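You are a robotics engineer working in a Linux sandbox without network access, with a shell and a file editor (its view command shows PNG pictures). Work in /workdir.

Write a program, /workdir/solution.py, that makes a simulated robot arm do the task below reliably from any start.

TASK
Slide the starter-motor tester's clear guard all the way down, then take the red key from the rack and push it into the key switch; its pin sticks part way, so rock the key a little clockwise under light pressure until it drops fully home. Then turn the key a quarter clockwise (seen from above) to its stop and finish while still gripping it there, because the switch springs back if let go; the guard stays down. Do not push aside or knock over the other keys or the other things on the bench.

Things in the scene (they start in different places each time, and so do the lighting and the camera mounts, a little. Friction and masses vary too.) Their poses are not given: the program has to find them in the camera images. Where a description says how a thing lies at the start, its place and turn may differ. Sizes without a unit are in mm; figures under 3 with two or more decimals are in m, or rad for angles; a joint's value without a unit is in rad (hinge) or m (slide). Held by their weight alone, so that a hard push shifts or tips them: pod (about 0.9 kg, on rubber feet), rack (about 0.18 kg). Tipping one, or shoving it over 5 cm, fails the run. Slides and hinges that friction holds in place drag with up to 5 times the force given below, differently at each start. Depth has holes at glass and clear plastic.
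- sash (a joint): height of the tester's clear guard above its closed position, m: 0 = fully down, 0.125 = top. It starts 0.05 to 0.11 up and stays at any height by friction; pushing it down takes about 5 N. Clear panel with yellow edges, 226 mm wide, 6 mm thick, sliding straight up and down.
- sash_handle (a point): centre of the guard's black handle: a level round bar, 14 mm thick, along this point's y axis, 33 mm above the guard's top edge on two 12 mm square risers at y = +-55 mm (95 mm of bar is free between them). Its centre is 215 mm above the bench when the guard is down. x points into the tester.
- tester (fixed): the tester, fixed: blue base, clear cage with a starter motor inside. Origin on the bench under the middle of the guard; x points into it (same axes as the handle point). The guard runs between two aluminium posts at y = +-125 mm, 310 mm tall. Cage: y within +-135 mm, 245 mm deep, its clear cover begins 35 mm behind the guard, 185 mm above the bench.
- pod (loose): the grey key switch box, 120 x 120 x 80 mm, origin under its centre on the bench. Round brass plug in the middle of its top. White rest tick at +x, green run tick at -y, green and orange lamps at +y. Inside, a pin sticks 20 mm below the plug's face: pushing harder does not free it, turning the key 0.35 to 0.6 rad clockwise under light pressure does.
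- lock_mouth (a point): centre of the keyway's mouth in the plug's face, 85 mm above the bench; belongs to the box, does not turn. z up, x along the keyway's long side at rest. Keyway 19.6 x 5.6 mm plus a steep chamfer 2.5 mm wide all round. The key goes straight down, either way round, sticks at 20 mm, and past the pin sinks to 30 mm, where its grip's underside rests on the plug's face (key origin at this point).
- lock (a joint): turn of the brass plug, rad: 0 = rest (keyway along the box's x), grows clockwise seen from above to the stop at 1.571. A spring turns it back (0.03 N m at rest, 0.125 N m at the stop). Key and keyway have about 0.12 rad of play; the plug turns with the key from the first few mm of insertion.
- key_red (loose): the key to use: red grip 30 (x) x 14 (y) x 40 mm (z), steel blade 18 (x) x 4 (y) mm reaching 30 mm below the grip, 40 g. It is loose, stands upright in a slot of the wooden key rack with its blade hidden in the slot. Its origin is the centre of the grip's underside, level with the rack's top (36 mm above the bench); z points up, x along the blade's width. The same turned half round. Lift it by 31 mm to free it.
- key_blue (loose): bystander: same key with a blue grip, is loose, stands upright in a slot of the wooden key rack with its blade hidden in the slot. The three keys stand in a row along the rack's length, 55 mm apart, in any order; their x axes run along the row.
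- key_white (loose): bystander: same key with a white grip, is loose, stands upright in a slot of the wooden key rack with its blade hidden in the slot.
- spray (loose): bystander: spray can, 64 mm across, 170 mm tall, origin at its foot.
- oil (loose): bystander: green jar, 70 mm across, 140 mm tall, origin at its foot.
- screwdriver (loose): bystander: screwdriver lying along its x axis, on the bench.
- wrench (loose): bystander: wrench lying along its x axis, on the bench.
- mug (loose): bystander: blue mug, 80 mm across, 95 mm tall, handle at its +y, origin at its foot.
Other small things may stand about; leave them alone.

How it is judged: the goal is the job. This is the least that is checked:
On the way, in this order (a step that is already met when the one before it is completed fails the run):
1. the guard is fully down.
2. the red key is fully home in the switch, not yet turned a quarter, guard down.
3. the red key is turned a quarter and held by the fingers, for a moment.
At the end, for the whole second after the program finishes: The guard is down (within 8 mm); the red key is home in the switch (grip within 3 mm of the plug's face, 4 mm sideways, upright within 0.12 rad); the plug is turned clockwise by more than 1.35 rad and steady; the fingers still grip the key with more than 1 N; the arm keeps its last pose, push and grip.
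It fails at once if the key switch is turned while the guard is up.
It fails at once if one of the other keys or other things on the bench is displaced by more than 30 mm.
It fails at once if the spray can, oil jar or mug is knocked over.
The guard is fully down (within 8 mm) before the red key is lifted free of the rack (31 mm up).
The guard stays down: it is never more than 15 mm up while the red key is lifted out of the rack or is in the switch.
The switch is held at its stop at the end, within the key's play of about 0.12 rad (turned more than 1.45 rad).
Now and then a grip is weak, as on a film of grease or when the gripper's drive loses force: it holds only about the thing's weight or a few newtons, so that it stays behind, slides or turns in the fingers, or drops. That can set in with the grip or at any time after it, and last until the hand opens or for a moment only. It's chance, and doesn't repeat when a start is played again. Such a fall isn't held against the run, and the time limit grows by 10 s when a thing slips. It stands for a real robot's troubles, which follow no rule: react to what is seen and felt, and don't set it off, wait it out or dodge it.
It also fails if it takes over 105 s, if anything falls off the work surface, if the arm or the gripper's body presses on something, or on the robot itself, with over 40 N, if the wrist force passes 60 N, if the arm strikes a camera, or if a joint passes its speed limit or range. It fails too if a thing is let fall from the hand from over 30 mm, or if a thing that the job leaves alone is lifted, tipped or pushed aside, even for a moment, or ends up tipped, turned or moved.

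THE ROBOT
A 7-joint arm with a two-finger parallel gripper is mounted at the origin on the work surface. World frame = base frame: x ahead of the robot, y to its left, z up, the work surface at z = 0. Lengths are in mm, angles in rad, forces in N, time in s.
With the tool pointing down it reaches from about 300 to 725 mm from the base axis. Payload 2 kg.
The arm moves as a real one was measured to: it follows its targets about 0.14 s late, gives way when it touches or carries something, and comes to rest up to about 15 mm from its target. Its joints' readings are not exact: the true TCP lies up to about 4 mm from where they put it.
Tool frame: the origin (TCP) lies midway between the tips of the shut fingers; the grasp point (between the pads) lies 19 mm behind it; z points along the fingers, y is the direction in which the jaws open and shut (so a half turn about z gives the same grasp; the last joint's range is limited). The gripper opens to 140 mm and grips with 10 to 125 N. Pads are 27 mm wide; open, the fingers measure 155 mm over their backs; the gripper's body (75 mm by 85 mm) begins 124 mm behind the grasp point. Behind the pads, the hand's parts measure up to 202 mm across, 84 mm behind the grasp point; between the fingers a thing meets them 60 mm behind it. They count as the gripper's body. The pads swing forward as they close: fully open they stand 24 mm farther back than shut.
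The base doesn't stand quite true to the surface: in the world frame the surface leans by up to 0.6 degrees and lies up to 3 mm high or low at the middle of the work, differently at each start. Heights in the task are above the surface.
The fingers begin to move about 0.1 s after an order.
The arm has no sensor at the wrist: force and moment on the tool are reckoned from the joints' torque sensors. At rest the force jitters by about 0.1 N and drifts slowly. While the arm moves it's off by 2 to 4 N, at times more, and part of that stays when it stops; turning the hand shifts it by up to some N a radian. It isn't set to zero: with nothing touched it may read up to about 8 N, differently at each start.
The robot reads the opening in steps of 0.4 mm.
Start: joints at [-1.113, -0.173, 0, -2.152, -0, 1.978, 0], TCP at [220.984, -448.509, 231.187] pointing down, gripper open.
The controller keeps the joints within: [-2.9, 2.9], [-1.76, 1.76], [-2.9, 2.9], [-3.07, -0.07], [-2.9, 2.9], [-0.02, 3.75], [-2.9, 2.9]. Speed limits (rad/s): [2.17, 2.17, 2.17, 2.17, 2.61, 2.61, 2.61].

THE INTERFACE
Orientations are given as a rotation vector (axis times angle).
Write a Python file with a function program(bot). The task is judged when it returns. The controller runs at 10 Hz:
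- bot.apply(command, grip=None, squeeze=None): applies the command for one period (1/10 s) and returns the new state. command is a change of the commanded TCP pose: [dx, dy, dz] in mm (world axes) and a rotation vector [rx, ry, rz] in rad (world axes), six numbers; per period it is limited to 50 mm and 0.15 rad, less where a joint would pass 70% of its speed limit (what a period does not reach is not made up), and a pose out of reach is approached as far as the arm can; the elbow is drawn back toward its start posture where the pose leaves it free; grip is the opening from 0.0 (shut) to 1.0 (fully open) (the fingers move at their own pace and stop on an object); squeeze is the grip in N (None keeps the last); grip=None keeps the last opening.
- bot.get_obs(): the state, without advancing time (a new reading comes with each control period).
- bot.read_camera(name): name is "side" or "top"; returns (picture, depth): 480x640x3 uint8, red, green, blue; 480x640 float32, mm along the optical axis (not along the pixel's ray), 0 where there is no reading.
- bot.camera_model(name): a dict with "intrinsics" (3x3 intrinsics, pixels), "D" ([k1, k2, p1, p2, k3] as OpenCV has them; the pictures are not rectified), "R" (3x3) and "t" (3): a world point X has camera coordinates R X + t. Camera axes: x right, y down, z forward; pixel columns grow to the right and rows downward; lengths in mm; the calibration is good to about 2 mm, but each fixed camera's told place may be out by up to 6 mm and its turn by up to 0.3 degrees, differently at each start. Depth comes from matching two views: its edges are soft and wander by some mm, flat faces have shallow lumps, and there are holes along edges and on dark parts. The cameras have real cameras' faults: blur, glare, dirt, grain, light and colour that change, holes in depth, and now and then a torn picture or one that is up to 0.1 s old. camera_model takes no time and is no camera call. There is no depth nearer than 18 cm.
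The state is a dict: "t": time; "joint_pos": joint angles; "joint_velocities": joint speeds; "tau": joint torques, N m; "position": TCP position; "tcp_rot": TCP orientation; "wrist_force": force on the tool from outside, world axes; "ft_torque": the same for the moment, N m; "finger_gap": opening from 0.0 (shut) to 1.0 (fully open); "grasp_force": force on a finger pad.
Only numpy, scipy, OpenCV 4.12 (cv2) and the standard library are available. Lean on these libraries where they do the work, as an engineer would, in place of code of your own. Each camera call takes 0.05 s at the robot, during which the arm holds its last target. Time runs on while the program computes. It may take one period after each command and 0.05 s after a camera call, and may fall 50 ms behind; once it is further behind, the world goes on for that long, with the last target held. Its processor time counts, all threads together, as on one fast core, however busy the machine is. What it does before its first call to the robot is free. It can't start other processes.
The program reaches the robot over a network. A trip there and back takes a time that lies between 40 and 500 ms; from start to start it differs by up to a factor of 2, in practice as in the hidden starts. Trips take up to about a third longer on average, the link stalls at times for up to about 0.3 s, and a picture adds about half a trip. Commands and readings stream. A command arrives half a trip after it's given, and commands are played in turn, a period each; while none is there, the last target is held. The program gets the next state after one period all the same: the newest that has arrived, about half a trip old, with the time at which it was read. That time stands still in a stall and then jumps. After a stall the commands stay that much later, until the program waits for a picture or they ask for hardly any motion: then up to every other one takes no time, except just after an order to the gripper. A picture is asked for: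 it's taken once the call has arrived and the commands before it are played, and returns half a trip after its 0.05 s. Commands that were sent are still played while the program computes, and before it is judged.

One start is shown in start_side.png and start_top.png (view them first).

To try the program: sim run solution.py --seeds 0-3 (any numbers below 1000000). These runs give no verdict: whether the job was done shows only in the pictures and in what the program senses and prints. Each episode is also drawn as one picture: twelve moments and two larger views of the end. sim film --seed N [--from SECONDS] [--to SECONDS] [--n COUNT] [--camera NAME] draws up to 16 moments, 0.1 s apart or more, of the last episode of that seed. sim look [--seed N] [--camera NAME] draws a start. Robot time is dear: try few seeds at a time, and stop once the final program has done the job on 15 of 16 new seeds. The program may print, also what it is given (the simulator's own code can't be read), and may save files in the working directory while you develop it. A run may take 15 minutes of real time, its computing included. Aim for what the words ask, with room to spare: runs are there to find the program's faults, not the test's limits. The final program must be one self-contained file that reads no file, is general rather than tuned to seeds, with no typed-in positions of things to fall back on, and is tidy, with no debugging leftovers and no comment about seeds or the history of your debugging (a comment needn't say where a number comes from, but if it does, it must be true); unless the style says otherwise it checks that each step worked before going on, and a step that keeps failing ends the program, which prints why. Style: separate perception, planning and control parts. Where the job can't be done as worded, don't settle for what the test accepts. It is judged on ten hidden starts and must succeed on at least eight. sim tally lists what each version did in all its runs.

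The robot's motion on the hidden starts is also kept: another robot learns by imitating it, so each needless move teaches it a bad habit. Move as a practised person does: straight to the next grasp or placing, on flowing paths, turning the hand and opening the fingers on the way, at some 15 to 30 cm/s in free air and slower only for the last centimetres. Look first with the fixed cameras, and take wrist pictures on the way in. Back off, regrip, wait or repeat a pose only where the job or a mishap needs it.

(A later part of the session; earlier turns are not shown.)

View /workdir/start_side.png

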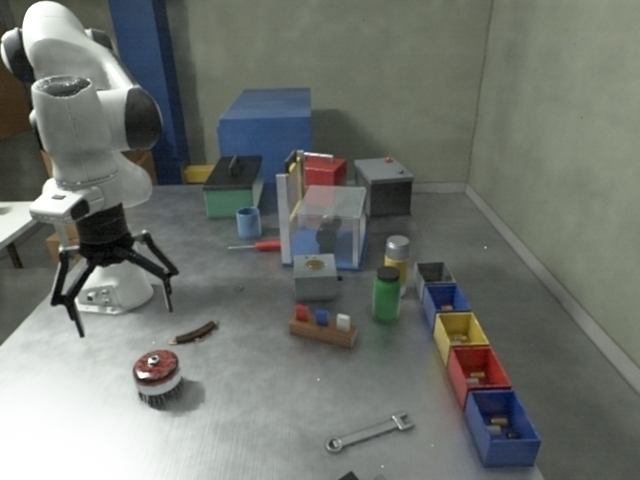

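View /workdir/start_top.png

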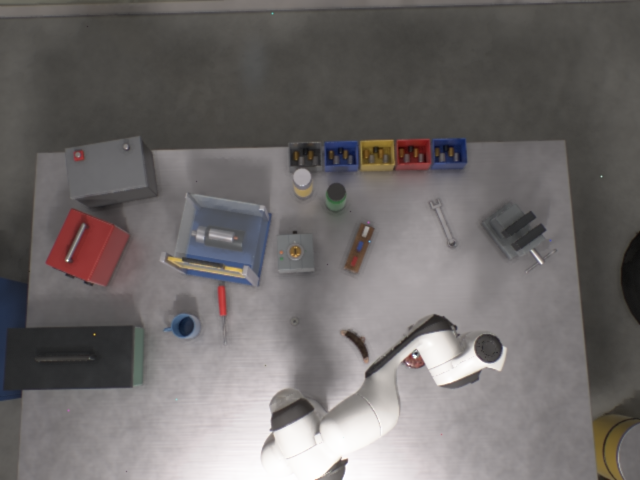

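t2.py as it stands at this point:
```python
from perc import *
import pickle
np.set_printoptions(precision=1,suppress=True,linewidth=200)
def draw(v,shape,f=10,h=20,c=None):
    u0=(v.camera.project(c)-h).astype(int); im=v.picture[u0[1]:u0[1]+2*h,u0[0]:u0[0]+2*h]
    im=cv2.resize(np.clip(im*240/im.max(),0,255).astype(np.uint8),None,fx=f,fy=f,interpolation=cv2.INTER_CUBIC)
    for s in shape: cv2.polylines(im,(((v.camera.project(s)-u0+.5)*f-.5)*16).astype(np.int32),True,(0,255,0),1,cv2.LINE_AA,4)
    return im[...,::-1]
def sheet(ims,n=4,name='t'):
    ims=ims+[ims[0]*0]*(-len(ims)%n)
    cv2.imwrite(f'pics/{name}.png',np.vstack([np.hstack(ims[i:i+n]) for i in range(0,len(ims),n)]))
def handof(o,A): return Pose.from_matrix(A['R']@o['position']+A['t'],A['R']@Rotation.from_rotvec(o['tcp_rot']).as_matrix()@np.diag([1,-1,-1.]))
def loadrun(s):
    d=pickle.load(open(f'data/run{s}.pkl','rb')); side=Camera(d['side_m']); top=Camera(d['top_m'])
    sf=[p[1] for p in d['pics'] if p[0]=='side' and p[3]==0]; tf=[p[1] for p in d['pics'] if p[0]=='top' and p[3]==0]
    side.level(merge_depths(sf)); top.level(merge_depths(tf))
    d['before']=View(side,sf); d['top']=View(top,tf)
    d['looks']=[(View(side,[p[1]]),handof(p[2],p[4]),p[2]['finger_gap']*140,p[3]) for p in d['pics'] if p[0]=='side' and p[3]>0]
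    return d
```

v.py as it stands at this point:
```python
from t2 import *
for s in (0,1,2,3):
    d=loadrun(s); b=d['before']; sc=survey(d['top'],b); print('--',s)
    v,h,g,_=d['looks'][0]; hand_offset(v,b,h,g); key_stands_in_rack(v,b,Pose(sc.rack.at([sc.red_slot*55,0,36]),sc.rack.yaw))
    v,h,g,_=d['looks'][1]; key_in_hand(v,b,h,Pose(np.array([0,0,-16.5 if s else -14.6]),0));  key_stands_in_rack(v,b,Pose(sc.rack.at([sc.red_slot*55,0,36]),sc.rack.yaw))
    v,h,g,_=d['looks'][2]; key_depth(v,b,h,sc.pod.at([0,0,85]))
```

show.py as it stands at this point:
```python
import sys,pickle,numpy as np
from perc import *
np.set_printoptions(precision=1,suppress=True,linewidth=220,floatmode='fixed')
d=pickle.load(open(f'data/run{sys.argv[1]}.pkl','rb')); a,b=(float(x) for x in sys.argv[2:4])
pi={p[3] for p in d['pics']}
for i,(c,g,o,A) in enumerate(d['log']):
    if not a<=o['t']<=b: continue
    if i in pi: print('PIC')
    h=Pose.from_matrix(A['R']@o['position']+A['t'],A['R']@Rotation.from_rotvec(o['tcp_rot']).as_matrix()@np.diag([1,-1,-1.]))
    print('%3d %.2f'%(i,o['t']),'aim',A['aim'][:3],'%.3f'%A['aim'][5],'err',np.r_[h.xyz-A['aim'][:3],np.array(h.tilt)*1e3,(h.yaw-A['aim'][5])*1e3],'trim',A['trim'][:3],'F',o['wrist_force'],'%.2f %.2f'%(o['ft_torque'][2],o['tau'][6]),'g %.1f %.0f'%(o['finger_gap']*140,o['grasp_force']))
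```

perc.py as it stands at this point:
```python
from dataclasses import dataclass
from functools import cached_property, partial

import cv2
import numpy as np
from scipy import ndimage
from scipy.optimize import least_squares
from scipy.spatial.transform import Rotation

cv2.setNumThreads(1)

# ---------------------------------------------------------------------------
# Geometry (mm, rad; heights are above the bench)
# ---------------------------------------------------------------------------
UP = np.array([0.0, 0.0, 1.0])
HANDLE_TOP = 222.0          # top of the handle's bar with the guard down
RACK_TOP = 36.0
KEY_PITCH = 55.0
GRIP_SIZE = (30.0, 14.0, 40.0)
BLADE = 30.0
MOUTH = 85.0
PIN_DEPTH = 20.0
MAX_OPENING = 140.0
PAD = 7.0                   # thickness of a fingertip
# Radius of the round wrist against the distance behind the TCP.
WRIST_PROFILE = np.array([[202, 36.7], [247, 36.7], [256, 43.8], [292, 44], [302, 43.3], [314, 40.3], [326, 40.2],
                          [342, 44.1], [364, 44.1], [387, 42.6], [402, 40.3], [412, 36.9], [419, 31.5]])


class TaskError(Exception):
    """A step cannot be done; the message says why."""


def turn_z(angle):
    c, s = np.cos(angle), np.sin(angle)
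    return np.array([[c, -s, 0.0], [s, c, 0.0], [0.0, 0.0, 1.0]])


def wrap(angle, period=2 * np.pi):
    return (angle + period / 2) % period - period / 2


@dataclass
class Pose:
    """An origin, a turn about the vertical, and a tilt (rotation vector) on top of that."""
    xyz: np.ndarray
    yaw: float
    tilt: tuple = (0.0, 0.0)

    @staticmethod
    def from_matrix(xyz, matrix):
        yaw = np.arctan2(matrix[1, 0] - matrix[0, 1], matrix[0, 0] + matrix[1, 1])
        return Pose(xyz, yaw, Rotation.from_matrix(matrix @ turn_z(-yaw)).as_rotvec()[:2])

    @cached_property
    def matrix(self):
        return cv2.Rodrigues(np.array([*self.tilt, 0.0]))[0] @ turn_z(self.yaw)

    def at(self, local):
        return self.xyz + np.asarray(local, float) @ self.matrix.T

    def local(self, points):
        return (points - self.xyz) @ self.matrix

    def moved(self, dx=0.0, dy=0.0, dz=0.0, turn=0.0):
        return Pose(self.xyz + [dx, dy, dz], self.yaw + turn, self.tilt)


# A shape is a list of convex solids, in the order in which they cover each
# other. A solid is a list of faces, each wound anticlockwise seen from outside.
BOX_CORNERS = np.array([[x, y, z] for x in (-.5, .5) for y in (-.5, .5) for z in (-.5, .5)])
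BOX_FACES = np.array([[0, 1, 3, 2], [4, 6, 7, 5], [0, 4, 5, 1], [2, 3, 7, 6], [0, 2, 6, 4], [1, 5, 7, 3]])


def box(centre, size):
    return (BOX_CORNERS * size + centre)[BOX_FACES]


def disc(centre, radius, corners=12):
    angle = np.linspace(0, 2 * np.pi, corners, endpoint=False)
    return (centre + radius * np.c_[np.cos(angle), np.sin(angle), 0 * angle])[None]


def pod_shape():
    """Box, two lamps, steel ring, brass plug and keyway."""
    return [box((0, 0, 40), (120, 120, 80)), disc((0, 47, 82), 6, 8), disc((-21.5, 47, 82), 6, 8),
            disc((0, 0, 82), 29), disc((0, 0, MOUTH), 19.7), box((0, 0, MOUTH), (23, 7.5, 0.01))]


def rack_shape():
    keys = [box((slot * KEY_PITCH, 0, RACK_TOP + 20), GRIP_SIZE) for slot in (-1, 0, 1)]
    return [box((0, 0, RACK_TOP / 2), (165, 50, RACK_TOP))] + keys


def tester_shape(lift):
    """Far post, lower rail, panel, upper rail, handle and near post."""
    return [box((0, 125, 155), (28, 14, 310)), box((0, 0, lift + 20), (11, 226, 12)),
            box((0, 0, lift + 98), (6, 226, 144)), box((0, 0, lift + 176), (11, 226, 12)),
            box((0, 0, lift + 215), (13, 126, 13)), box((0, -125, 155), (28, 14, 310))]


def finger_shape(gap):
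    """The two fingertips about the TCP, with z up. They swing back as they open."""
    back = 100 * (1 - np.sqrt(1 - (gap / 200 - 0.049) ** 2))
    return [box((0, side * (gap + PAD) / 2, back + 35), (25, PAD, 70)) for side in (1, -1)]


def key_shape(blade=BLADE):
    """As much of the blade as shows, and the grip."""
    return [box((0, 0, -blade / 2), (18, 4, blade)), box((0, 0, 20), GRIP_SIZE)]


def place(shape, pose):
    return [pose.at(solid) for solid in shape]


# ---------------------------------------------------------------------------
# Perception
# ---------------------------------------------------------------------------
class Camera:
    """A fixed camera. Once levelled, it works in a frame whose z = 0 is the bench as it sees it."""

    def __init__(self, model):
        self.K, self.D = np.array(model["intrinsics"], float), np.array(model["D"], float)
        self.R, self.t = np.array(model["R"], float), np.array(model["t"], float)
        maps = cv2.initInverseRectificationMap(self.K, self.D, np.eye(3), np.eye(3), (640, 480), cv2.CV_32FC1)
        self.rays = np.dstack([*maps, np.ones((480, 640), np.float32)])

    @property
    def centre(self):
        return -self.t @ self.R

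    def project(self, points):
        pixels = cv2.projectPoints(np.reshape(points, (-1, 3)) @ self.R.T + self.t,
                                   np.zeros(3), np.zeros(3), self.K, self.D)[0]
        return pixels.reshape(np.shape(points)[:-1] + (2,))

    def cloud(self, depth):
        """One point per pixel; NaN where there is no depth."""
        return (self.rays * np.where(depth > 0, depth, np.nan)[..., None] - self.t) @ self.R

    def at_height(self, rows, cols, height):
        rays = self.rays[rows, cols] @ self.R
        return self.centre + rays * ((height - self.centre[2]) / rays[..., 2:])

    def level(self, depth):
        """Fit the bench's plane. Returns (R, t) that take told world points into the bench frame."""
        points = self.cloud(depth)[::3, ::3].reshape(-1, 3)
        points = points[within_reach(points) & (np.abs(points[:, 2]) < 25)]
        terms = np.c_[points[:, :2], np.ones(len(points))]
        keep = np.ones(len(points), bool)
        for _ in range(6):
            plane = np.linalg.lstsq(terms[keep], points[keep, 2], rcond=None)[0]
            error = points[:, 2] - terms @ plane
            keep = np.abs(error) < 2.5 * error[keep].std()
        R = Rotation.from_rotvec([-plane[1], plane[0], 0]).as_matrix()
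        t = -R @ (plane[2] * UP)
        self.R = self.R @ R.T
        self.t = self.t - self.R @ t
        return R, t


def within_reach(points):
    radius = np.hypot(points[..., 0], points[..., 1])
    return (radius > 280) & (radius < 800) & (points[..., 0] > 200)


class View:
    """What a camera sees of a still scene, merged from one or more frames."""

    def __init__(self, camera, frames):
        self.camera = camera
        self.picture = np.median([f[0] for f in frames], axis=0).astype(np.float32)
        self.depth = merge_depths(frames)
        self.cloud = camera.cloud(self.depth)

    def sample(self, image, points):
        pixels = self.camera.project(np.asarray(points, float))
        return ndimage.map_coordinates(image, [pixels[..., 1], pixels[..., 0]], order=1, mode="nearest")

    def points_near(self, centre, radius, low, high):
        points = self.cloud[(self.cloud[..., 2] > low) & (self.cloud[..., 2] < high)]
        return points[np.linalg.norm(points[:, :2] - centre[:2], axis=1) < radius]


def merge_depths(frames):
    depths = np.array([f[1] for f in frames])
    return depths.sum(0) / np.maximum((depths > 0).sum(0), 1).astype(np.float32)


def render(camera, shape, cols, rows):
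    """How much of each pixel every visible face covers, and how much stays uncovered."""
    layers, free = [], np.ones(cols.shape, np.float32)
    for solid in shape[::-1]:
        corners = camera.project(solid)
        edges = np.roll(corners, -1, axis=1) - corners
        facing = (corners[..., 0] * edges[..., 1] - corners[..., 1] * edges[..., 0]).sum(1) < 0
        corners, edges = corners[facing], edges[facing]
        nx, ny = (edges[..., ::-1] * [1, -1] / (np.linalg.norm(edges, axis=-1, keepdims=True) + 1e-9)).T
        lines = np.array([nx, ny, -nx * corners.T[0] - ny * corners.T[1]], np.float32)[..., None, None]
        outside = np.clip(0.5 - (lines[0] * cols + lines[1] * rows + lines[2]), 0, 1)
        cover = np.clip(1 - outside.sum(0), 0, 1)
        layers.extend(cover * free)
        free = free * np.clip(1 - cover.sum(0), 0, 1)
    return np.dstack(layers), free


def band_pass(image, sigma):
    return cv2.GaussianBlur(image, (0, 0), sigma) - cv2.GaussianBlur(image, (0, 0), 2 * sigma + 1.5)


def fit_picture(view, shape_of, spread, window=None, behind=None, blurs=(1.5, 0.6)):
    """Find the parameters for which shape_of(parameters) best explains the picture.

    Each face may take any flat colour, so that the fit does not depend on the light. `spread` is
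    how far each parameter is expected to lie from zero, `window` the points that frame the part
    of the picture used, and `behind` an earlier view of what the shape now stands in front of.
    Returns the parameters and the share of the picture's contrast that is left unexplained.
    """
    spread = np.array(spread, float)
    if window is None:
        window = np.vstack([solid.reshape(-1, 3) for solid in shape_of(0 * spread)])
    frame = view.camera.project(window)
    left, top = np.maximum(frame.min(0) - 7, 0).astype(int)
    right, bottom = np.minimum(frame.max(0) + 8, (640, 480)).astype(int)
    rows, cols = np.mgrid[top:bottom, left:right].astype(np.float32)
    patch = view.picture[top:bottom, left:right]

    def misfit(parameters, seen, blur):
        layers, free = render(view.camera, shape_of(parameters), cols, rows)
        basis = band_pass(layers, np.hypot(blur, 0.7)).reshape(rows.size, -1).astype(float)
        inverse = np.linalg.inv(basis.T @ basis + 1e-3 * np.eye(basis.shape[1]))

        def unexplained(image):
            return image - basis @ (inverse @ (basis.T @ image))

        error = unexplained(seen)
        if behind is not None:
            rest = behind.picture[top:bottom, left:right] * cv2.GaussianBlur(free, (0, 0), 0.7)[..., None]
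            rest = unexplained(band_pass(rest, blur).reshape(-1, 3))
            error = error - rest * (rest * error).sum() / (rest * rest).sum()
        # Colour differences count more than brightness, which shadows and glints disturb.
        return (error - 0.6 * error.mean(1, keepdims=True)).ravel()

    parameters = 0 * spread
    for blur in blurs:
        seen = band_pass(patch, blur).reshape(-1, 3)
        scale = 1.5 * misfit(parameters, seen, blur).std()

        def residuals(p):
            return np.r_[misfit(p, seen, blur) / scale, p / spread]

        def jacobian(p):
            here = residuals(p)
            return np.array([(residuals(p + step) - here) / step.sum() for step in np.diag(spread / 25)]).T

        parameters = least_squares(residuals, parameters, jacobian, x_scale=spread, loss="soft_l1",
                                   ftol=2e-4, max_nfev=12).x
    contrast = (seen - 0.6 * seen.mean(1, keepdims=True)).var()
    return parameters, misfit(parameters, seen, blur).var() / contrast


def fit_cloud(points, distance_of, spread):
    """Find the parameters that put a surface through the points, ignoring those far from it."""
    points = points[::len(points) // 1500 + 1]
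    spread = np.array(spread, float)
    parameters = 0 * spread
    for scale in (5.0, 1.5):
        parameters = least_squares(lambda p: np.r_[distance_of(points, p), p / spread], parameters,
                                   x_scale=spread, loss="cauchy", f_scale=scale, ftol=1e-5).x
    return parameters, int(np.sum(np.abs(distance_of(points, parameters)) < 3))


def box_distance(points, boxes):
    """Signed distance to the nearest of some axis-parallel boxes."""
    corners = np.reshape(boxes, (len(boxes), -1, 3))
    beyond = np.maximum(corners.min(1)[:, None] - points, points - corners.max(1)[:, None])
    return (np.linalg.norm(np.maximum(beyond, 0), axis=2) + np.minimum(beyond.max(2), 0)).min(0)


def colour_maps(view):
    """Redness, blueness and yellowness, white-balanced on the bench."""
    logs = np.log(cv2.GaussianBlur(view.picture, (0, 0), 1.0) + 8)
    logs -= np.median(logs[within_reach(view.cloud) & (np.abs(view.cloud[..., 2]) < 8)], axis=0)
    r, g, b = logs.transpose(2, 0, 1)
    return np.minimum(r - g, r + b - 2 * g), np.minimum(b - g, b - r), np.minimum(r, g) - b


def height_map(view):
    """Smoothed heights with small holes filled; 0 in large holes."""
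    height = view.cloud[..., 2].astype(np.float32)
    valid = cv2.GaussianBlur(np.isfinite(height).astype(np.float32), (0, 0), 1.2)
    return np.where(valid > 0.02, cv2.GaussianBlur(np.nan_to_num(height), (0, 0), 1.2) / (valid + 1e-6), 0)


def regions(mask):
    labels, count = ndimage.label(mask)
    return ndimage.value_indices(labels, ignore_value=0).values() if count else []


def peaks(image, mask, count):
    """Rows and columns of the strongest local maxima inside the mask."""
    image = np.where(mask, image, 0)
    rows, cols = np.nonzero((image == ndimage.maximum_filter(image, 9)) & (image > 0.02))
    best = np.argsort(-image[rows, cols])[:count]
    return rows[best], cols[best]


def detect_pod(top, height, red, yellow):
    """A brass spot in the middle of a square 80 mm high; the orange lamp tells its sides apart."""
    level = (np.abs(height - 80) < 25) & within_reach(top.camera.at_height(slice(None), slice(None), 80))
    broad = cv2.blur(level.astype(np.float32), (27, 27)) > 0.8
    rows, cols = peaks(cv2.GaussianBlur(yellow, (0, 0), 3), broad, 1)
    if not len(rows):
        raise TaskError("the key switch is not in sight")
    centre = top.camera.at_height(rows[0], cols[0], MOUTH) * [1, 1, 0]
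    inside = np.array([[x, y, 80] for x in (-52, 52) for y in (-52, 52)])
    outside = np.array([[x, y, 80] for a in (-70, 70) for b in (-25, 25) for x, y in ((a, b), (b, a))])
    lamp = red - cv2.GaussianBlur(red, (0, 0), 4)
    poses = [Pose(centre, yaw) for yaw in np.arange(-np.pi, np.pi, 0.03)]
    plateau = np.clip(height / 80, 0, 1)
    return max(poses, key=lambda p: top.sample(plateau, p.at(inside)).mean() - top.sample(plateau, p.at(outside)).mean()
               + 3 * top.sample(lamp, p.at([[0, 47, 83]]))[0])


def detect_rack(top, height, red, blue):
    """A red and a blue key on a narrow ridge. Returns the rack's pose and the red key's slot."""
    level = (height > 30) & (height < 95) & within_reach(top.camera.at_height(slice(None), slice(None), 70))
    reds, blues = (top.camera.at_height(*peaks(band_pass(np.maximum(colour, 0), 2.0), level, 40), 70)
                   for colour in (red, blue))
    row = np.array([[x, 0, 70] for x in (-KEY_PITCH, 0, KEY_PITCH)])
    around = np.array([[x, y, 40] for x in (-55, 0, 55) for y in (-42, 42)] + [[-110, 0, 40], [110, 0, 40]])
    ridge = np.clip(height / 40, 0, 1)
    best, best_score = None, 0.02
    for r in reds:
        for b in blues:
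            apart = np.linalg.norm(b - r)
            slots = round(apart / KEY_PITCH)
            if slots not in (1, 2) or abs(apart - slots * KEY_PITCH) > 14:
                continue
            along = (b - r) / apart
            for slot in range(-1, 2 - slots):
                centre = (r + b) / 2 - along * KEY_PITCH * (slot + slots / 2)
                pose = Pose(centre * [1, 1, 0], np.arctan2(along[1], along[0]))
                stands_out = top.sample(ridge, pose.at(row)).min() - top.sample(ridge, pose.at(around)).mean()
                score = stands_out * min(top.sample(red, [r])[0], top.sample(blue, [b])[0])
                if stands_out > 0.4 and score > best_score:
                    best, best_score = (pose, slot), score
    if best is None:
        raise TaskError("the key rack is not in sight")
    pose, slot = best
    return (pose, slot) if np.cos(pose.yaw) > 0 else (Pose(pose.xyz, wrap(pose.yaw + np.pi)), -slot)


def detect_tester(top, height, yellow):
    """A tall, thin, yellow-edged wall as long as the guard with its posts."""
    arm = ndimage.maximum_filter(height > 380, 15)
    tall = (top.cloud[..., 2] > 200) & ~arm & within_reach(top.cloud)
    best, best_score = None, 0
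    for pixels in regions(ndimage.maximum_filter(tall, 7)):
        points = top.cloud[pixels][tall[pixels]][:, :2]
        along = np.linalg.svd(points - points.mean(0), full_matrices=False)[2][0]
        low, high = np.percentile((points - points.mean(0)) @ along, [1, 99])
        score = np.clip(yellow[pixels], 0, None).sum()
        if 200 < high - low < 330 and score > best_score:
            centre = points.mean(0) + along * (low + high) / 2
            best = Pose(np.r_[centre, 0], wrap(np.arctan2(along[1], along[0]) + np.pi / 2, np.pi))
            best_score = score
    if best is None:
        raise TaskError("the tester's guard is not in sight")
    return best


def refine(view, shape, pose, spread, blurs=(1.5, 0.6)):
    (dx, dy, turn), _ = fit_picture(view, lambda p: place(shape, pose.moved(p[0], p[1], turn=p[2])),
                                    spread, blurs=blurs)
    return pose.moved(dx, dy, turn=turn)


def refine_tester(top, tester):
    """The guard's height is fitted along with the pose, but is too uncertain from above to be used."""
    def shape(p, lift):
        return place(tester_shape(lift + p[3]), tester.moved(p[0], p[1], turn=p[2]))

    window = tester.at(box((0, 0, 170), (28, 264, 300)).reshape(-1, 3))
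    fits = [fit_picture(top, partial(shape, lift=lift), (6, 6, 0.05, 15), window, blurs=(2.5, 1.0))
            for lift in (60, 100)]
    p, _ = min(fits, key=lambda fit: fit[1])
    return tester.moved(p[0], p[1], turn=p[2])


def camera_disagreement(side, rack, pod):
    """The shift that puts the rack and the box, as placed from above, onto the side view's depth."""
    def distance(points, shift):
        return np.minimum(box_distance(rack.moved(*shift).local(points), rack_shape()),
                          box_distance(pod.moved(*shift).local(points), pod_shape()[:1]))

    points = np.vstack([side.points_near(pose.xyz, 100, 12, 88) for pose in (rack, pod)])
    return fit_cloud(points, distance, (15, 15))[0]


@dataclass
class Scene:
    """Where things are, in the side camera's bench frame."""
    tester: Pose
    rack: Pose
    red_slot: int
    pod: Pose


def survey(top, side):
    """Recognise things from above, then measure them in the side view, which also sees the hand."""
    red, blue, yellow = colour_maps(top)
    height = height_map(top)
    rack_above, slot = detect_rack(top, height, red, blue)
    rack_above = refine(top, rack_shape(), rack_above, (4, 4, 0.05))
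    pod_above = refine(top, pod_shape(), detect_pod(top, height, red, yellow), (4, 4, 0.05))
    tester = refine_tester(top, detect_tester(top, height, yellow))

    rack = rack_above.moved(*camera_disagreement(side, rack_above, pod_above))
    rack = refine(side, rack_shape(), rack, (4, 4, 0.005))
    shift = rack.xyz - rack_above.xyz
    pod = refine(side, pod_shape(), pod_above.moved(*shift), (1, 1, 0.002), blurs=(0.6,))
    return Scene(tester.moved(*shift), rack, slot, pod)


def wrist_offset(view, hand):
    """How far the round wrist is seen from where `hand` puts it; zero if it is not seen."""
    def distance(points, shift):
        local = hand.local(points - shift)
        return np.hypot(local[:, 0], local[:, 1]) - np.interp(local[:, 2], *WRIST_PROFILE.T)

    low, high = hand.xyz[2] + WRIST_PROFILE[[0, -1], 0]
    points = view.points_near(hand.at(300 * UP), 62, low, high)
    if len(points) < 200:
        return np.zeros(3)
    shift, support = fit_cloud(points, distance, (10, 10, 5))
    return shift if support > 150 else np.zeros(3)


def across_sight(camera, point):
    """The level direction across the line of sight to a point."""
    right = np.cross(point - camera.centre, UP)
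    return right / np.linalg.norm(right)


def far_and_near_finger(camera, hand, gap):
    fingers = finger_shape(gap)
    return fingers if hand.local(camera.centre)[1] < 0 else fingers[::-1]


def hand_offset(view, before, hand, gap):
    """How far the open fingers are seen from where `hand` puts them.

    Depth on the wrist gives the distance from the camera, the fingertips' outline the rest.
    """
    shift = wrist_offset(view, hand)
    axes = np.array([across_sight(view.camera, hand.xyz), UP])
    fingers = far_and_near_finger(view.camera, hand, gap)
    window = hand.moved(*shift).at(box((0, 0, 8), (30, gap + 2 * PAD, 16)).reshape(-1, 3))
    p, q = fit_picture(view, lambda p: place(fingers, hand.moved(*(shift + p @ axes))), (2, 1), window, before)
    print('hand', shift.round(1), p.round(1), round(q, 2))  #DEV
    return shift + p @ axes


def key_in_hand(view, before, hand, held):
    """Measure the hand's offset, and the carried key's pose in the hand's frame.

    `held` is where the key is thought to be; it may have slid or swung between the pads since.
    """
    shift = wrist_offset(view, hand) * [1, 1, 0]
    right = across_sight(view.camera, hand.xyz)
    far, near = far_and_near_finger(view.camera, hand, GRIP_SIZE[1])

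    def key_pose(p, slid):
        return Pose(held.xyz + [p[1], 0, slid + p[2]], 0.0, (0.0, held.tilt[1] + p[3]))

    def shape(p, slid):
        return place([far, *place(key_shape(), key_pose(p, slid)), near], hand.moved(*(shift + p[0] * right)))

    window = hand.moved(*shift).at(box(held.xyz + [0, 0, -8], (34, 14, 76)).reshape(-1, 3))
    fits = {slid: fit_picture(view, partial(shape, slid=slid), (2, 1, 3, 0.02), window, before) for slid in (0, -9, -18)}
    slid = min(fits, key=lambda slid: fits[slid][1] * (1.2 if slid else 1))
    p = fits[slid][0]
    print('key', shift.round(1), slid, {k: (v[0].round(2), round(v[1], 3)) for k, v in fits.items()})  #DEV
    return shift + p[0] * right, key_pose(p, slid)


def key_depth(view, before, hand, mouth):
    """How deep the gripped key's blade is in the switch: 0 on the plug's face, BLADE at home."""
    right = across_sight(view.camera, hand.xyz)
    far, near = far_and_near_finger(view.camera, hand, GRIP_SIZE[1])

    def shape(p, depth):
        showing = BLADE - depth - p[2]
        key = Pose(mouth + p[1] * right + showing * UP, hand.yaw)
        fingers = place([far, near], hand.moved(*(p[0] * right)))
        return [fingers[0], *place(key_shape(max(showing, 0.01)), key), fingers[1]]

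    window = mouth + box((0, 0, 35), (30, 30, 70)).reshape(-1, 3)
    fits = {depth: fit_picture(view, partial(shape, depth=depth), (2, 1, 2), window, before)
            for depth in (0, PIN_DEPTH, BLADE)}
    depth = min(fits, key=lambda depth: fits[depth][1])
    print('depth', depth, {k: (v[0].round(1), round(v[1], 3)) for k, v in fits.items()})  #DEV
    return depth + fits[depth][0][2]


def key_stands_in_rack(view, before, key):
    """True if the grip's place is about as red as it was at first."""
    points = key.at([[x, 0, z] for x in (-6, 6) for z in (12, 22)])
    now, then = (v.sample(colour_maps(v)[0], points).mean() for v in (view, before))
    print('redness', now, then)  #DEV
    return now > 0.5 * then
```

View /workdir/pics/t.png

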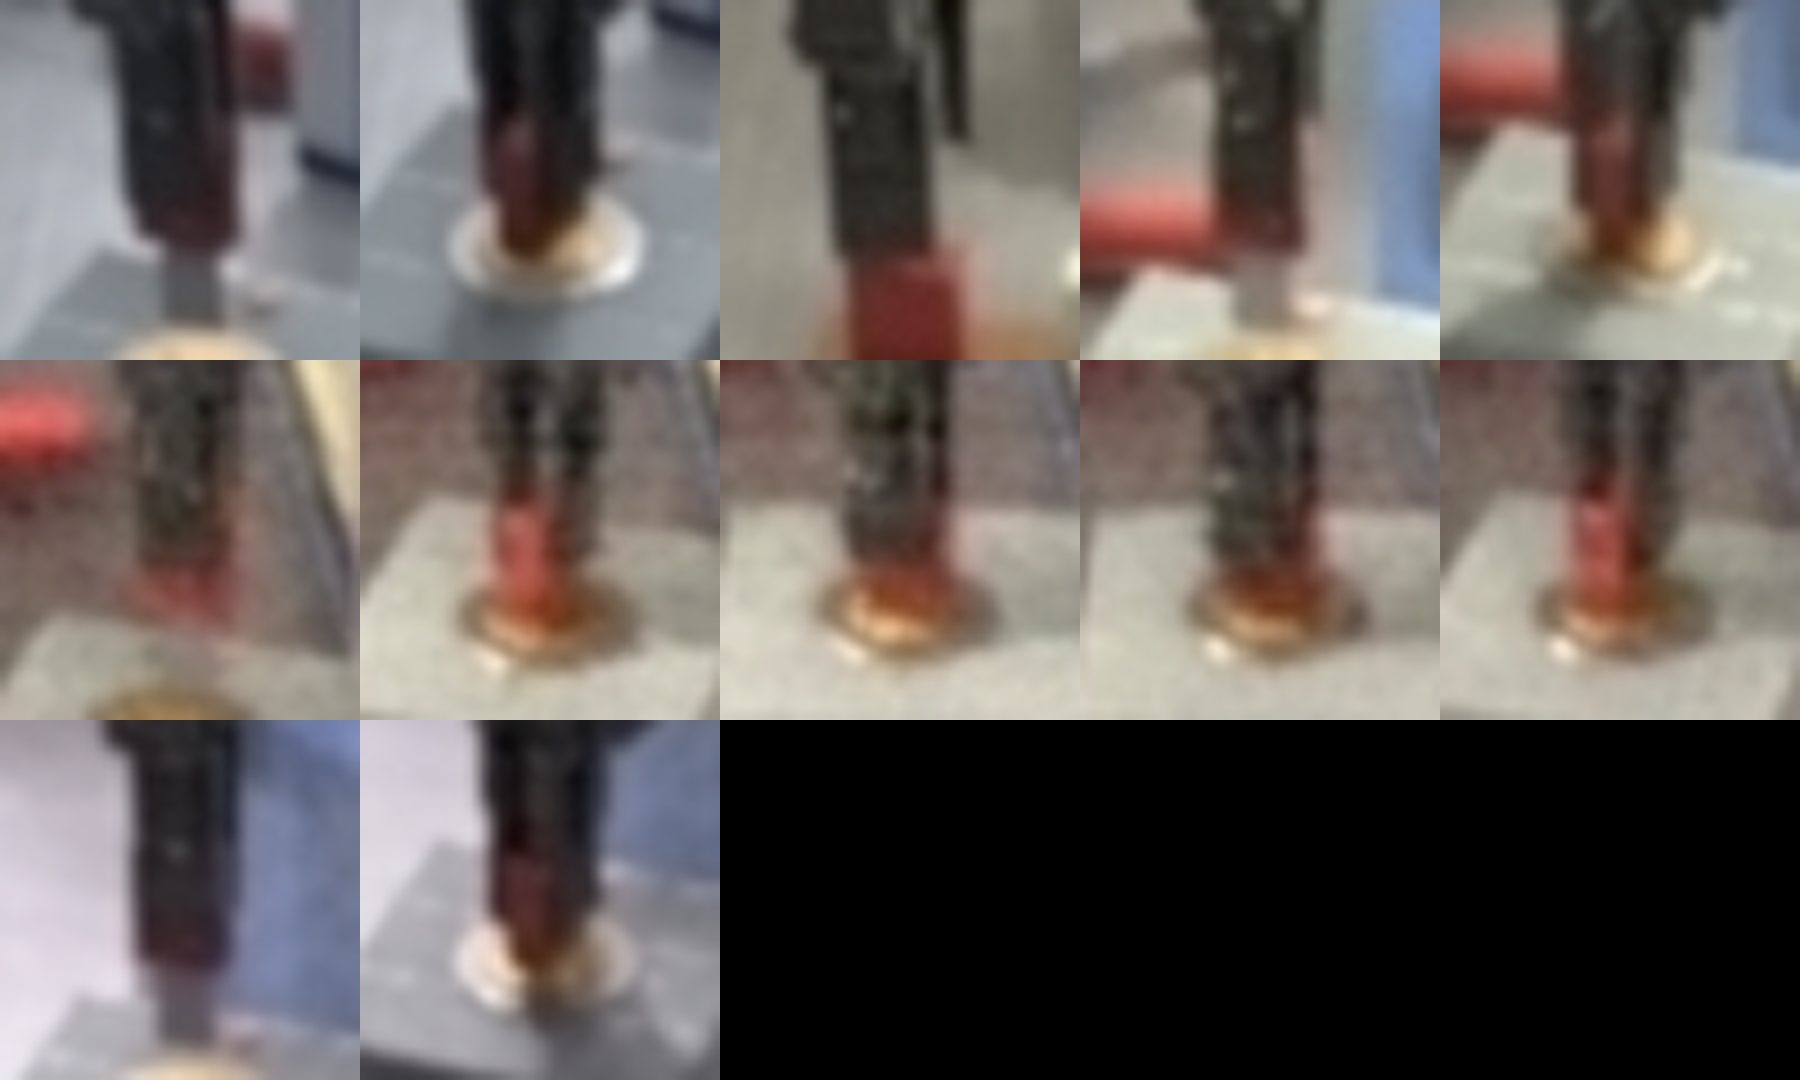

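```bash
cd /workdir; cat > v.py <<'E'
from t2 import *
import copy,perc
def red(v):
    w=copy.copy(v); r=np.maximum(colour_maps(v)[0],0); w.picture=np.dstack([r]*3)*100; return w
for s,idx in ((0,[2]),(1,[2]),(2,[2]),(3,[3]),(4,[2,3,4,5]),(5,[2])):
    d=loadrun(s); b=d['before']; sc=survey(d['top'],b); print('--',s)
    for i in idx:
        v,h,g,_=d['looks'][i]; print(round(key_depth(red(v),red(b),h,sc.pod.at([0,0,85])),1))
E
OPENBLAS_NUM_THREADS=1 python3 v.py; python3 show.py 4 5.3 7.3 | cut -c1-150; python3 show.py 4 16.3 19.4 | cut -c1-150
```

```text
-- 0
depth 20.0 {0: (array([ 0.6, -0.3, -6.9]), np.float64(0.301)), 20.0: (array([-1., -2., 12.]), np.float64(0.256)), 30.0: (array([-0.1,  0.9,  3.3]), np.float64(0.287))}
32.0
-- 1
depth 0 {0: (array([ 1.7,  1.6, 17.7]), np.float64(0.1)), 20.0: (array([ 1.7,  1.6, -2.1]), np.float64(0.1)), 30.0: (array([  3.1,   1.6, -11.9]), np.float64(0.102))}
17.7
-- 2
depth 0 {0: (array([ 5.2,  0.5, 16.2]), np.float64(0.187)), 20.0: (array([ 5.2,  0.5, -3.8]), np.float64(0.188)), 30.0: (array([  5.2,   0.5, -13.8]), np.float64(0.188))}
16.2
-- 3
depth 0 {0: (array([ 5.6, -1.3, 15.6]), np.float64(0.136)), 20.0: (array([ 5.6, -1.3, -4.4]), np.float64(0.136)), 30.0: (array([  5.6,  -1.3, -14.4]), np.float64(0.136))}
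15.6
-- 4
depth 0 {0: (array([ 3.6, -1.4, 19.9]), np.float64(0.162)), 20.0: (array([ 3.6, -1.4, -0. ]), np.float64(0.162)), 30.0: (array([  3.6,  -1.4, -10. ]), np.float64(0.162))}
19.9
depth 30.0 {0: (array([-7. ,  4.9,  8.2]), np.float64(0.405)), 20.0: (array([-3.2,  2.8,  3.3]), np.float64(0.356)), 30.0: (array([-3.5,  2.8, -6.6]), np.float64(0.355))}
23.4
depth 20.0 {0: (array([1.1, 1.6, 1.1]), np.float64(0.526)), 20.0: (array([-4.6,  2.3,  4.4]), np.float64(0.328)), 30.0: (array([-4.6,  2.3, -5.6]), np.float64(0.328))}
24.4
depth 30.0 {0: (array([ 1.2, -3.1, 17.4]), np.float64(0.197)), 20.0: (array([ 1.2, -3.1, -2.5]), np.float64(0.197)), 30.0: (array([  1.1,  -3.1, -12.5]), np.float64(0.197))}
17.5
-- 5
depth 30.0 {0: (array([ 3.7,  0.6, 14.8]), np.float64(0.148)), 20.0: (array([ 3.8,  0.5, -5.1]), np.float64(0.148)), 30.0: (array([  3.7,   0.6, -15.2]), np.float64(0.148))}
14.8
 29 5.32 aim [557.9 202.7 370.2] 0.172 err [-61.0 -98.2 -17.2   2.5 -18.3 -99.1] trim [0.0 0.0 0.0] F [-0.5 -2.2 -2.1] 0.08 0.50 g 0.0 0
 30 5.42 aim [564.4 216.2 369.2] 0.173 err [-55.4 -89.7 -13.1   1.9 -16.3 -63.6] trim [0.0 0.0 0.0] F [-0.3 -1.9  0.7] 0.08 0.49 g 0.0 0
 31 5.52 aim [567.3 224.1 365.9] 0.173 err [-48.3 -79.2  -7.1   1.0 -14.9 -37.5] trim [0.0 0.0 0.0] F [ 0.3 -1.2 -1.8] 0.09 0.48 g 0.0 0
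 32 5.62 aim [567.1 226.8 361.4] 0.173 err [-37.2 -61.8   0.5  -0.2 -13.5 -15.0] trim [0.0 0.0 0.0] F [-0.9 -1.7 -1.0] 0.04 0.45 g 0.0 0
 33 5.71 aim [565.7 226.6 357.4] 0.173 err [-26.0 -43.4   7.0  -0.5 -12.3  -0.3] trim [0.0 0.0 0.0] F [ 0.4 -0.9  0.3] 0.07 0.45 g 0.0 0
 34 5.82 aim [564.9 226.3 355.4] 0.173 err [-14.8 -23.4   9.9   1.9  -9.9   9.4] trim [0.0 0.0 0.0] F [ 0.0 -2.1 -0.2] 0.12 0.46 g 0.0 0
 35 5.92 aim [564.7 226.2 355.0] 0.173 err [-6.9 -7.8  7.7  7.3 -5.6 13.4] trim [0.0 0.0 0.0] F [-0.7 -1.5 -1.7] 0.06 0.39 g 0.0 0
 36 6.03 aim [564.7 226.2 345.5] 0.173 err [-2.5  0.5 12.4 12.2  0.1 14.7] trim [0.0 0.0 0.0] F [ 1.5  0.4 -2.4] 0.08 0.43 g 0.0 0
 37 6.12 aim [564.7 226.2 336.0] 0.173 err [-1.6  2.0 17.2 10.9  6.9 14.9] trim [ 1.6 -1.0  0.0] F [-0.1 -2.0 -3.2] 0.11 0.42 g 0.0 0
 38 6.22 aim [564.7 226.2 326.5] 0.173 err [-0.9  0.5 24.3  7.0  9.4 12.0] trim [ 2.6 -1.2  0.0] F [ 0.7 -2.0 -0.4] 0.12 0.31 g 0.0 0
 39 6.32 aim [564.7 226.2 317.0] 0.173 err [-0.3 -0.8 33.2  4.0  9.3  9.5] trim [ 2.3 -0.8  0.0] F [-0.7 -3.6  1.3] 0.12 0.26 g 0.0 0
 40 6.42 aim [564.7 226.2 307.5] 0.173 err [ 0.9 -1.5 41.2  1.4  7.6  7.6] trim [ 1.6 -0.1  0.0] F [-0.0 -3.0  1.1] 0.14 0.23 g 0.0 0
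 41 6.49 aim [564.7 226.2 298.0] 0.173 err [ 2.7 -1.6 47.1  0.1  5.0  6.3] trim [0.6 0.5 0.0] F [-0.1 -1.6 -0.3] 0.07 0.18 g 0.0 0
 42 6.62 aim [564.7 226.2 288.5] 0.173 err [ 5.9 -2.2 45.0 -3.5  2.9  3.6] trim [-0.7  1.0  0.0] F [ 0.4 -3.7 -1.1] 0.17 0.23 g 0.0 0
 43 6.72 aim [564.7 226.2 279.0] 0.173 err [ 7.6 -2.6 44.5 -6.2  3.2  2.2] trim [-2.2  1.0  0.0] F [ 1.2 -1.5 -1.2] 0.11 0.17 g 0.0 0
 44 6.82 aim [564.7 226.2 269.5] 0.173 err [ 8.5 -2.0 42.9 -7.4  4.7  1.7] trim [-3.3  1.2  0.0] F [ 1.8 -0.1 -0.7] 0.09 0.16 g 0.0 0
 45 6.89 aim [564.7 226.2 260.0] 0.173 err [ 8.8 -1.1 44.3 -7.5  5.9  1.8] trim [-4.4  1.2  0.0] F [ 1.4 -2.6 -1.1] 0.16 0.26 g 0.0 0
 46 7.01 aim [564.7 226.2 250.5] 0.173 err [ 8.9 -0.6 45.3 -9.0  5.2  1.7] trim [-5.5  1.1  0.0] F [-2.1 -3.1  7.1] 0.05 0.09 g -0.0 4
 47 7.12 aim [564.7 226.2 241.0] 0.173 err [ 8.8 -0.6 51.8 -8.5 -1.5  0.1] trim [-5.5  1.1  0.0] F [ 0.5 -3.0  7.7] 0.12 0.14 g -0.0 4
 48 7.22 aim [564.7 226.2 231.5] 0.173 err [ 8.8 -0.7 56.4 -7.9 -9.2 -1.3] trim [-5.5  1.1  0.0] F [-0.0 -2.7  8.8] 0.09 0.08 g -0.0 4
134 16.36 aim [512.2 -59.0 153.4] -0.258 err [15.0  0.5 14.3 23.5 -2.2 27.3] trim [ 3.2 -1.2  1.2] F [-2.3 -2.0 -0.7] 0.11 0.45 g 11.1 65
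135 16.45 aim [512.0 -59.0 152.9] -0.258 err [12.1  1.1  7.6 23.2 -1.7 23.1] trim [ 3.2 -1.2  1.2] F [-0.1  0.1 -1.6] -0.03 0.37 g 11.1 65
136 16.53 aim [512.0 -59.0 152.9] -0.258 err [ 9.7  1.1  1.8 23.1 -0.7 21.4] trim [ 3.2 -1.2  1.2] F [ 0.4 -0.9 -3.0] 0.05 0.44 g 11.1 65
137 16.65 aim [512.0 -59.0 152.9] -0.258 err [ 7.3  0.8 -3.2 23.1  0.6 20.2] trim [ 3.2 -1.2  1.2] F [-1.4 -1.5 -2.7] 0.06 0.44 g 11.1 65
PIC
138 17.32 aim [515.5 -60.1 145.9] -0.253 err [ 4.0 -0.4  2.2 23.0 -0.1 12.4] trim [-3.5 -0.8  6.0] F [-2.9 -2.4 -1.2] 0.07 0.44 g 11.1 65
139 17.41 aim [512.4 -60.0 143.7] -0.257 err [ 7.1 -0.5  4.4 23.0 -0.1 16.2] trim [-3.5 -0.8  6.0] F [-2.6 -2.2 -1.3] 0.10 0.44 g 11.1 65
140 17.52 aim [511.5 -60.0 141.5] -0.258 err [ 7.7 -0.6  6.2 23.0  0.0 13.2] trim [-3.5 -0.8  6.0] F [-0.7 -0.9 -1.6] 0.04 0.42 g 11.1 65
141 17.61 aim [511.2 -59.9 139.3] -0.258 err [ 6.6 -0.6  6.8 22.8  0.5  8.1] trim [-3.5 -0.8  6.0] F [-0.6 -0.3 -0.6] -0.00 0.36 g 11.1 65
142 17.72 aim [511.2 -59.9 137.1] -0.258 err [ 4.2 -0.6  6.5 22.6  1.2  4.3] trim [-3.5 -0.8  6.0] F [-1.0 -1.5 -1.5] 0.06 0.44 g 11.1 65
143 17.81 aim [511.2 -59.9 134.9] -0.258 err [ 2.6 -0.6  6.6 22.4  1.3  2.7] trim [-3.5 -0.8  6.0] F [-0.5 -1.3 -0.9] 0.07 0.43 g 11.1 65
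144 17.92 aim [511.2 -59.9 134.8] -0.258 err [ 1.5 -0.5  4.4 22.2  1.0  1.7] trim [-2.8 -0.6  6.0] F [-1.0 -1.9 -1.9] 0.09 0.47 g 11.1 65
145 18.02 aim [511.2 -59.9 132.6] -0.258 err [ 0.9 -0.5  4.7 22.1  0.5  1.3] trim [-3.2 -0.5  6.0] F [-1.0 -2.9 -1.8] 0.14 0.53 g 11.1 65
146 18.11 aim [511.1 -59.9 130.4] -0.258 err [ 0.5 -0.4  5.7 22.0  0.1  1.2] trim [-3.5 -0.4  6.0] F [ 0.2 -2.5 -1.2] 0.16 0.53 g 11.1 65
147 18.18 aim [511.1 -59.9 128.2] -0.258 err [ 0.4 -0.3  7.4 22.0 -0.1  1.2] trim [-3.7 -0.4  6.0] F [-0.4 -3.3 -1.0] 0.19 0.57 g 11.1 65
148 18.29 aim [511.1 -59.9 126.0] -0.258 err [ 0.3 -0.1  8.6 21.8 -1.2  1.2] trim [-3.8 -0.5  6.0] F [-0.8 -3.1 -2.2] 0.15 0.55 g 11.1 65
149 18.41 aim [511.1 -59.9 123.8] -0.258 err [-0.1 -0.0  9.1 21.6 -2.1  1.0] trim [-3.8 -0.5  6.0] F [-0.3 -3.3 -0.9] 0.17 0.56 g 11.1 65
150 18.51 aim [511.1 -59.9 121.6] -0.258 err [-0.0 -0.1  9.8 21.2 -4.5  0.8] trim [-3.8 -0.5  6.0] F [-0.8 -3.2 -1.4] 0.15 0.54 g 11.1 65
151 18.60 aim [511.1 -59.9 118.6] -0.258 err [ 0.3 -0.2 11.7 20.8 -7.2  0.5] trim [-3.8 -0.5  6.0] F [-1.1 -3.3 -1.5] 0.14 0.53 g 11.1 65
152 18.71 aim [511.1 -59.9 115.6] -0.258 err [ 0.6 -0.4 13.5 20.4 -9.9  0.2] trim [-3.8 -0.5  6.0] F [-1.9 -2.3 -1.7] 0.08 0.45 g 11.1 65
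153 18.82 aim [511.1 -59.9 113.1] -0.258 err [  0.5  -0.5  14.3  20.0 -12.2  -0.0] trim [-3.8 -0.5  6.0] F [-0.9 -0.7 -0.9] 0.00 0.37 g 11.1 65
154 18.92 aim [511.1 -59.9 111.5] -0.258 err [  0.4  -0.6  14.2  19.6 -14.5  -0.2] trim [-3.8 -0.5  6.0] F [-1.1 -2.8 -0.3] 0.09 0.47 g 11.1 65
155 19.01 aim [511.1 -59.9 109.7] -0.258 err [  0.2  -0.6  14.3  19.2 -16.7  -0.3] trim [-3.8 -0.5  6.0] F [ 0.6 -3.1 -1.1] 0.12 0.52 g 11.1 65
156 19.11 aim [511.1 -59.9 108.0] -0.258 err [  0.1  -0.7  14.3  18.9 -18.6  -0.5] trim [-3.8 -0.5  6.0] F [-0.6 -3.2 -2.7] 0.12 0.49 g 11.1 65
157 19.20 aim [511.1 -59.9 106.3] -0.258 err [  0.1  -0.7  14.6  18.8 -19.5  -0.6] trim [-3.8 -0.5  6.0] F [-0.2 -1.9 -2.0] 0.04 0.41 g 11.1 65
158 19.31 aim [511.1 -59.9 105.8] -0.258 err [  0.1  -0.7  13.3  18.7 -19.9  -0.7] trim [-3.8 -0.5  6.0] F [ 0.4 -2.0 -1.7] 0.04 0.45 g 11.1 65
```

```bash
cd /workdir; python3 - <<'E'
s=open('perc.py').read()
a=s.index('def key_depth'); b=s.index('def key_stands_in_rack')
s=s[:a]+'''def key_depth(view, before, hand, mouth):
    """How deep the gripped key's blade is in the switch: 0 on the plug's face, BLADE at home.

    Judged from where the red of the grip shows between and below the fingers.
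    """
    right = across_sight(view.camera, hand.xyz)
    far, near = far_and_near_finger(view.camera, hand, GRIP_SIZE[1])
    hand = Pose(np.r_[mouth[:2], hand.xyz[2]], hand.yaw)

    def shape(p, depth):
        grip = key_shape()[1] + (mouth[2] - hand.xyz[2] + BLADE - depth - p[1]) * UP
        return place([far, grip, near], hand.moved(*(p[0] * right)))

    window = mouth + box((0, 0, 35), (30, 30, 70)).reshape(-1, 3)
    view, before = view.in_red(), before.in_red()
    fits = {depth: fit_picture(view, partial(shape, depth=depth), (1, 2), window, before)
            for depth in (0, PIN_DEPTH, BLADE)}
    depth = min(fits, key=lambda depth: fits[depth][1])
    print('depth', depth, {k: (v[0].round(1), round(v[1], 3)) for k, v in fits.items()})  #DEV
    return depth + fits[depth][0][1]


'''+s[b:]
s=s.replace('''def key_shape(blade=BLADE):
    """As much of the blade as shows, and the grip."""
    return [box((0, 0, -blade / 2), (18, 4, blade)),''','''def key_shape():
    """Blade and grip."""
    return [box((0, 0, -BLADE / 2), (18, 4, BLADE)),''')
s=s.replace('''    def sample(self, image, points):''','''    def in_red(self):
        """The same view with only the redness left in its picture."""
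        view = copy.copy(self)
        view.picture = np.dstack([100 * np.maximum(colour_maps(self)[0], 0)] * 3)
        return view

    def sample(self, image, points):''').replace("from dataclasses","import copy\nfrom dataclasses")
open('perc.py','w').write(s)
E
sed -i 's/key_depth(red(v),red(b)/key_depth(v,b/' v.py; OPENBLAS_NUM_THREADS=1 python3 v.py | sed 's/np.float64//g;s/array//g'
```

```text
-- 0
depth 20.0 {0: (([-0.9,  0.6]), (0.281)), 20.0: (([-0.9, 14.8]), (0.254)), 30.0: (([-0.1,  4. ]), (0.283))}
34.8
-- 1
depth 30.0 {0: (([ 2.3, 18.5]), (0.157)), 20.0: (([ 2.3, -1.3]), (0.156)), 30.0: (([  2.7, -10.7]), (0.152))}
19.3
-- 2
depth 0 {0: (([ 1. , 15.7]), (0.256)), 20.0: (([ 0.9, -3.9]), (0.258)), 30.0: (([  0.9, -13.9]), (0.257))}
15.7
-- 3
depth 0 {0: (([ 2. , 16.9]), (0.204)), 20.0: (([ 1.7, -3.3]), (0.207)), 30.0: (([  1.7, -13.3]), (0.207))}
16.9
-- 4
depth 20.0 {0: (([-0.5, 19.9]), (0.262)), 20.0: (([0.8, 0. ]), (0.255)), 30.0: (([ 0.8, -9.9]), (0.255))}
20.0
depth 30.0 {0: (([-2.4, 20.1]), (0.44)), 20.0: (([-0.2,  0.3]), (0.441)), 30.0: (([-1. , -9.9]), (0.438))}
20.1
depth 30.0 {0: (([ 1.3, -1.7]), (0.693)), 20.0: (([-1.4,  1.4]), (0.401)), 30.0: (([-1.4, -8.4]), (0.401))}
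21.6
depth 20.0 {0: (([-1.3, 17.7]), (0.274)), 20.0: (([-1.5, -1.6]), (0.273)), 30.0: (([ -1.5, -11.7]), (0.274))}
18.4
-- 5
depth 30.0 {0: (([ 2.5, 15.7]), (0.196)), 20.0: (([ 2.3, -3.7]), (0.198)), 30.0: (([  2.5, -14.3]), (0.196))}
15.7
```

```bash
cd /workdir; python3 - <<'E'
s=open('perc.py').read()
a=s.index('def key_in_hand'); b=s.index('def key_stands_in_rack')
s=s[:a]+'''def key_in_hand(view, before, hand, held):
    """Measure the hand's offset, and the carried key's pose in the hand's frame.

    `held` is that pose as last known. It is kept unless the key is seen to have slid.
    """
    shift = wrist_offset(view, hand) * [1, 1, 0]
    right = across_sight(view.camera, hand.xyz)
    far, near = far_and_near_finger(view.camera, hand, GRIP_SIZE[1])
    window = hand.moved(*shift).at(box(held.xyz + [0, 0, -8], (34, 14, 76)).reshape(-1, 3))

    def key_pose(slid, aside=0.0, swung=0.0):
        return Pose(held.xyz + [aside, 0, slid], 0.0, (0.0, held.tilt[1] + swung))

    def fit(slid, spread):
        def shape(p):
            key = place(key_shape(), key_pose(slid + p[1], *p[2:]))
            return place([far, *key, near], hand.moved(*(shift + p[0] * right)))

        p, unexplained = fit_picture(view, shape, spread, window, before)
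        return unexplained, shift + p[0] * right, slid + p[1], p[2:]

    fits = [fit(slid, (2, 3)) for slid in (0, -14)]
    _, offset, slid, _ = fits[1] if fits[1][0] < 0.85 * fits[0][0] else fits[0]
    print('key', shift.round(1), offset.round(1), round(slid, 1), round(fits[0][0], 2))  #DEV
    if abs(slid) < 3.5:
        return offset, held
    _, offset, slid, swing = fit(slid, (2, 3, 1, 0.02))
    return offset, key_pose(slid, *swing)


def key_depth(view, before, hand, mouth):
    """How deep the gripped key's blade is in the switch: 0 on the plug's face, BLADE at home."""
    right = across_sight(view.camera, hand.xyz)
    far, near = far_and_near_finger(view.camera, hand, GRIP_SIZE[1])
    hand = Pose(np.r_[mouth[:2], hand.xyz[2]], hand.yaw)

    def shape(p, depth):
        showing = BLADE - depth - p[1]
        key = [solid + (mouth[2] + showing - hand.xyz[2]) * UP for solid in key_shape(max(showing, 0.01))]
        return place([far, *key, near], hand.moved(*(p[0] * right)))

    window = mouth + box((0, 0, 35), (30, 30, 70)).reshape(-1, 3)
    fits = {depth: fit_picture(view, partial(shape, depth=depth), (1, 2), window, before)
            for depth in (0, PIN_DEPTH, BLADE)}
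    depth = min(fits, key=lambda depth: fits[depth][1])
    print('depth', [(round(k + v[0][1].item(), 1), round(v[1].item(), 3)) for k, v in fits.items()])  #DEV
    return depth + fits[depth][0][1]


'''+s[b:]
s=s.replace('''def key_shape():
    """Blade and grip."""
    return [box((0, 0, -BLADE / 2), (18, 4, BLADE)),''','''def key_shape(blade=BLADE):
    """As much of the blade as shows, and the grip."""
    return [box((0, 0, -blade / 2), (18, 4, blade)),''')
a=s.index('    def in_red'); b=s.index('    def sample')
s=(s[:a]+s[b:]).replace("import copy\n","")
open('perc.py','w').write(s)
E
OPENBLAS_NUM_THREADS=1 python3 v.py
```

```text
-- 0
depth [(3.2, 0.145), (3.2, 0.145), (29.6, 0.37)]
3.2
-- 1
depth [(13.8, 0.512), (30.8, 0.475), (30.9, 0.475)]
30.9
-- 2
depth [(29.1, 0.382), (29.1, 0.382), (29.6, 0.382)]
29.6
-- 3
depth [(1.1, 0.516), (31.4, 0.429), (33.4, 0.429)]
31.4
-- 4
depth [(-14.3, 0.424), (24.4, 0.402), (27.5, 0.409)]
24.4
depth [(-10.8, 0.5), (27.3, 0.502), (29.4, 0.5)]
-10.8
depth [(-7.0, 0.518), (29.3, 0.483), (29.5, 0.483)]
29.5
depth [(9.6, 0.488), (27.1, 0.412), (29.3, 0.414)]
27.1
-- 5
depth [(-7.9, 0.48), (26.0, 0.425), (29.4, 0.43)]
26.0
```

```bash
cd /workdir; python3 - <<'E'
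s=open('perc.py').read()
a=s.index('def key_depth'); b=s.index('def key_stands_in_rack')
s=s[:a]+'''def key_depth(view, before, hand, mouth):
    """Tell whether the gripped key stands on the plug's face, on the pin or at home: the blade's depth."""
    right = across_sight(view.camera, hand.xyz)
    far, near = far_and_near_finger(view.camera, hand, GRIP_SIZE[1])
    window = mouth + box((0, 0, 35), (30, 30, 70)).reshape(-1, 3)

    def unexplained(depth):
        showing = BLADE - depth
        key = [solid + (mouth[2] + showing - hand.xyz[2]) * UP for solid in key_shape(max(showing, 0.01))]

        def shape(p):
            return place([far, *key, near], Pose(np.r_[mouth[:2], hand.xyz[2]] + p[0] * right, hand.yaw))

        return fit_picture(view, shape, (1,), window, before, blurs=(0.6,))[1]

    print('depth', [round(unexplained(k).item(), 3) for k in (0, 20, 30)])  #DEV
    return min((0.0, PIN_DEPTH, BLADE), key=unexplained)


'''+s[b:]
open('perc.py','w').write(s)
E
OPENBLAS_NUM_THREADS=1 python3 v.py
```

```text
-- 0
depth [0.163, 0.289, 0.37]
0.0
-- 1
depth [0.593, 0.526, 0.476]
30.0
-- 2
depth [0.489, 0.448, 0.382]
30.0
-- 3
depth [0.516, 0.491, 0.435]
30.0
-- 4
depth [0.482, 0.422, 0.415]
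30.0
depth [0.524, 0.529, 0.501]
30.0
depth [0.548, 0.532, 0.504]
30.0
depth [0.507, 0.446, 0.415]
30.0
-- 5
depth [0.495, 0.446, 0.431]
30.0
```

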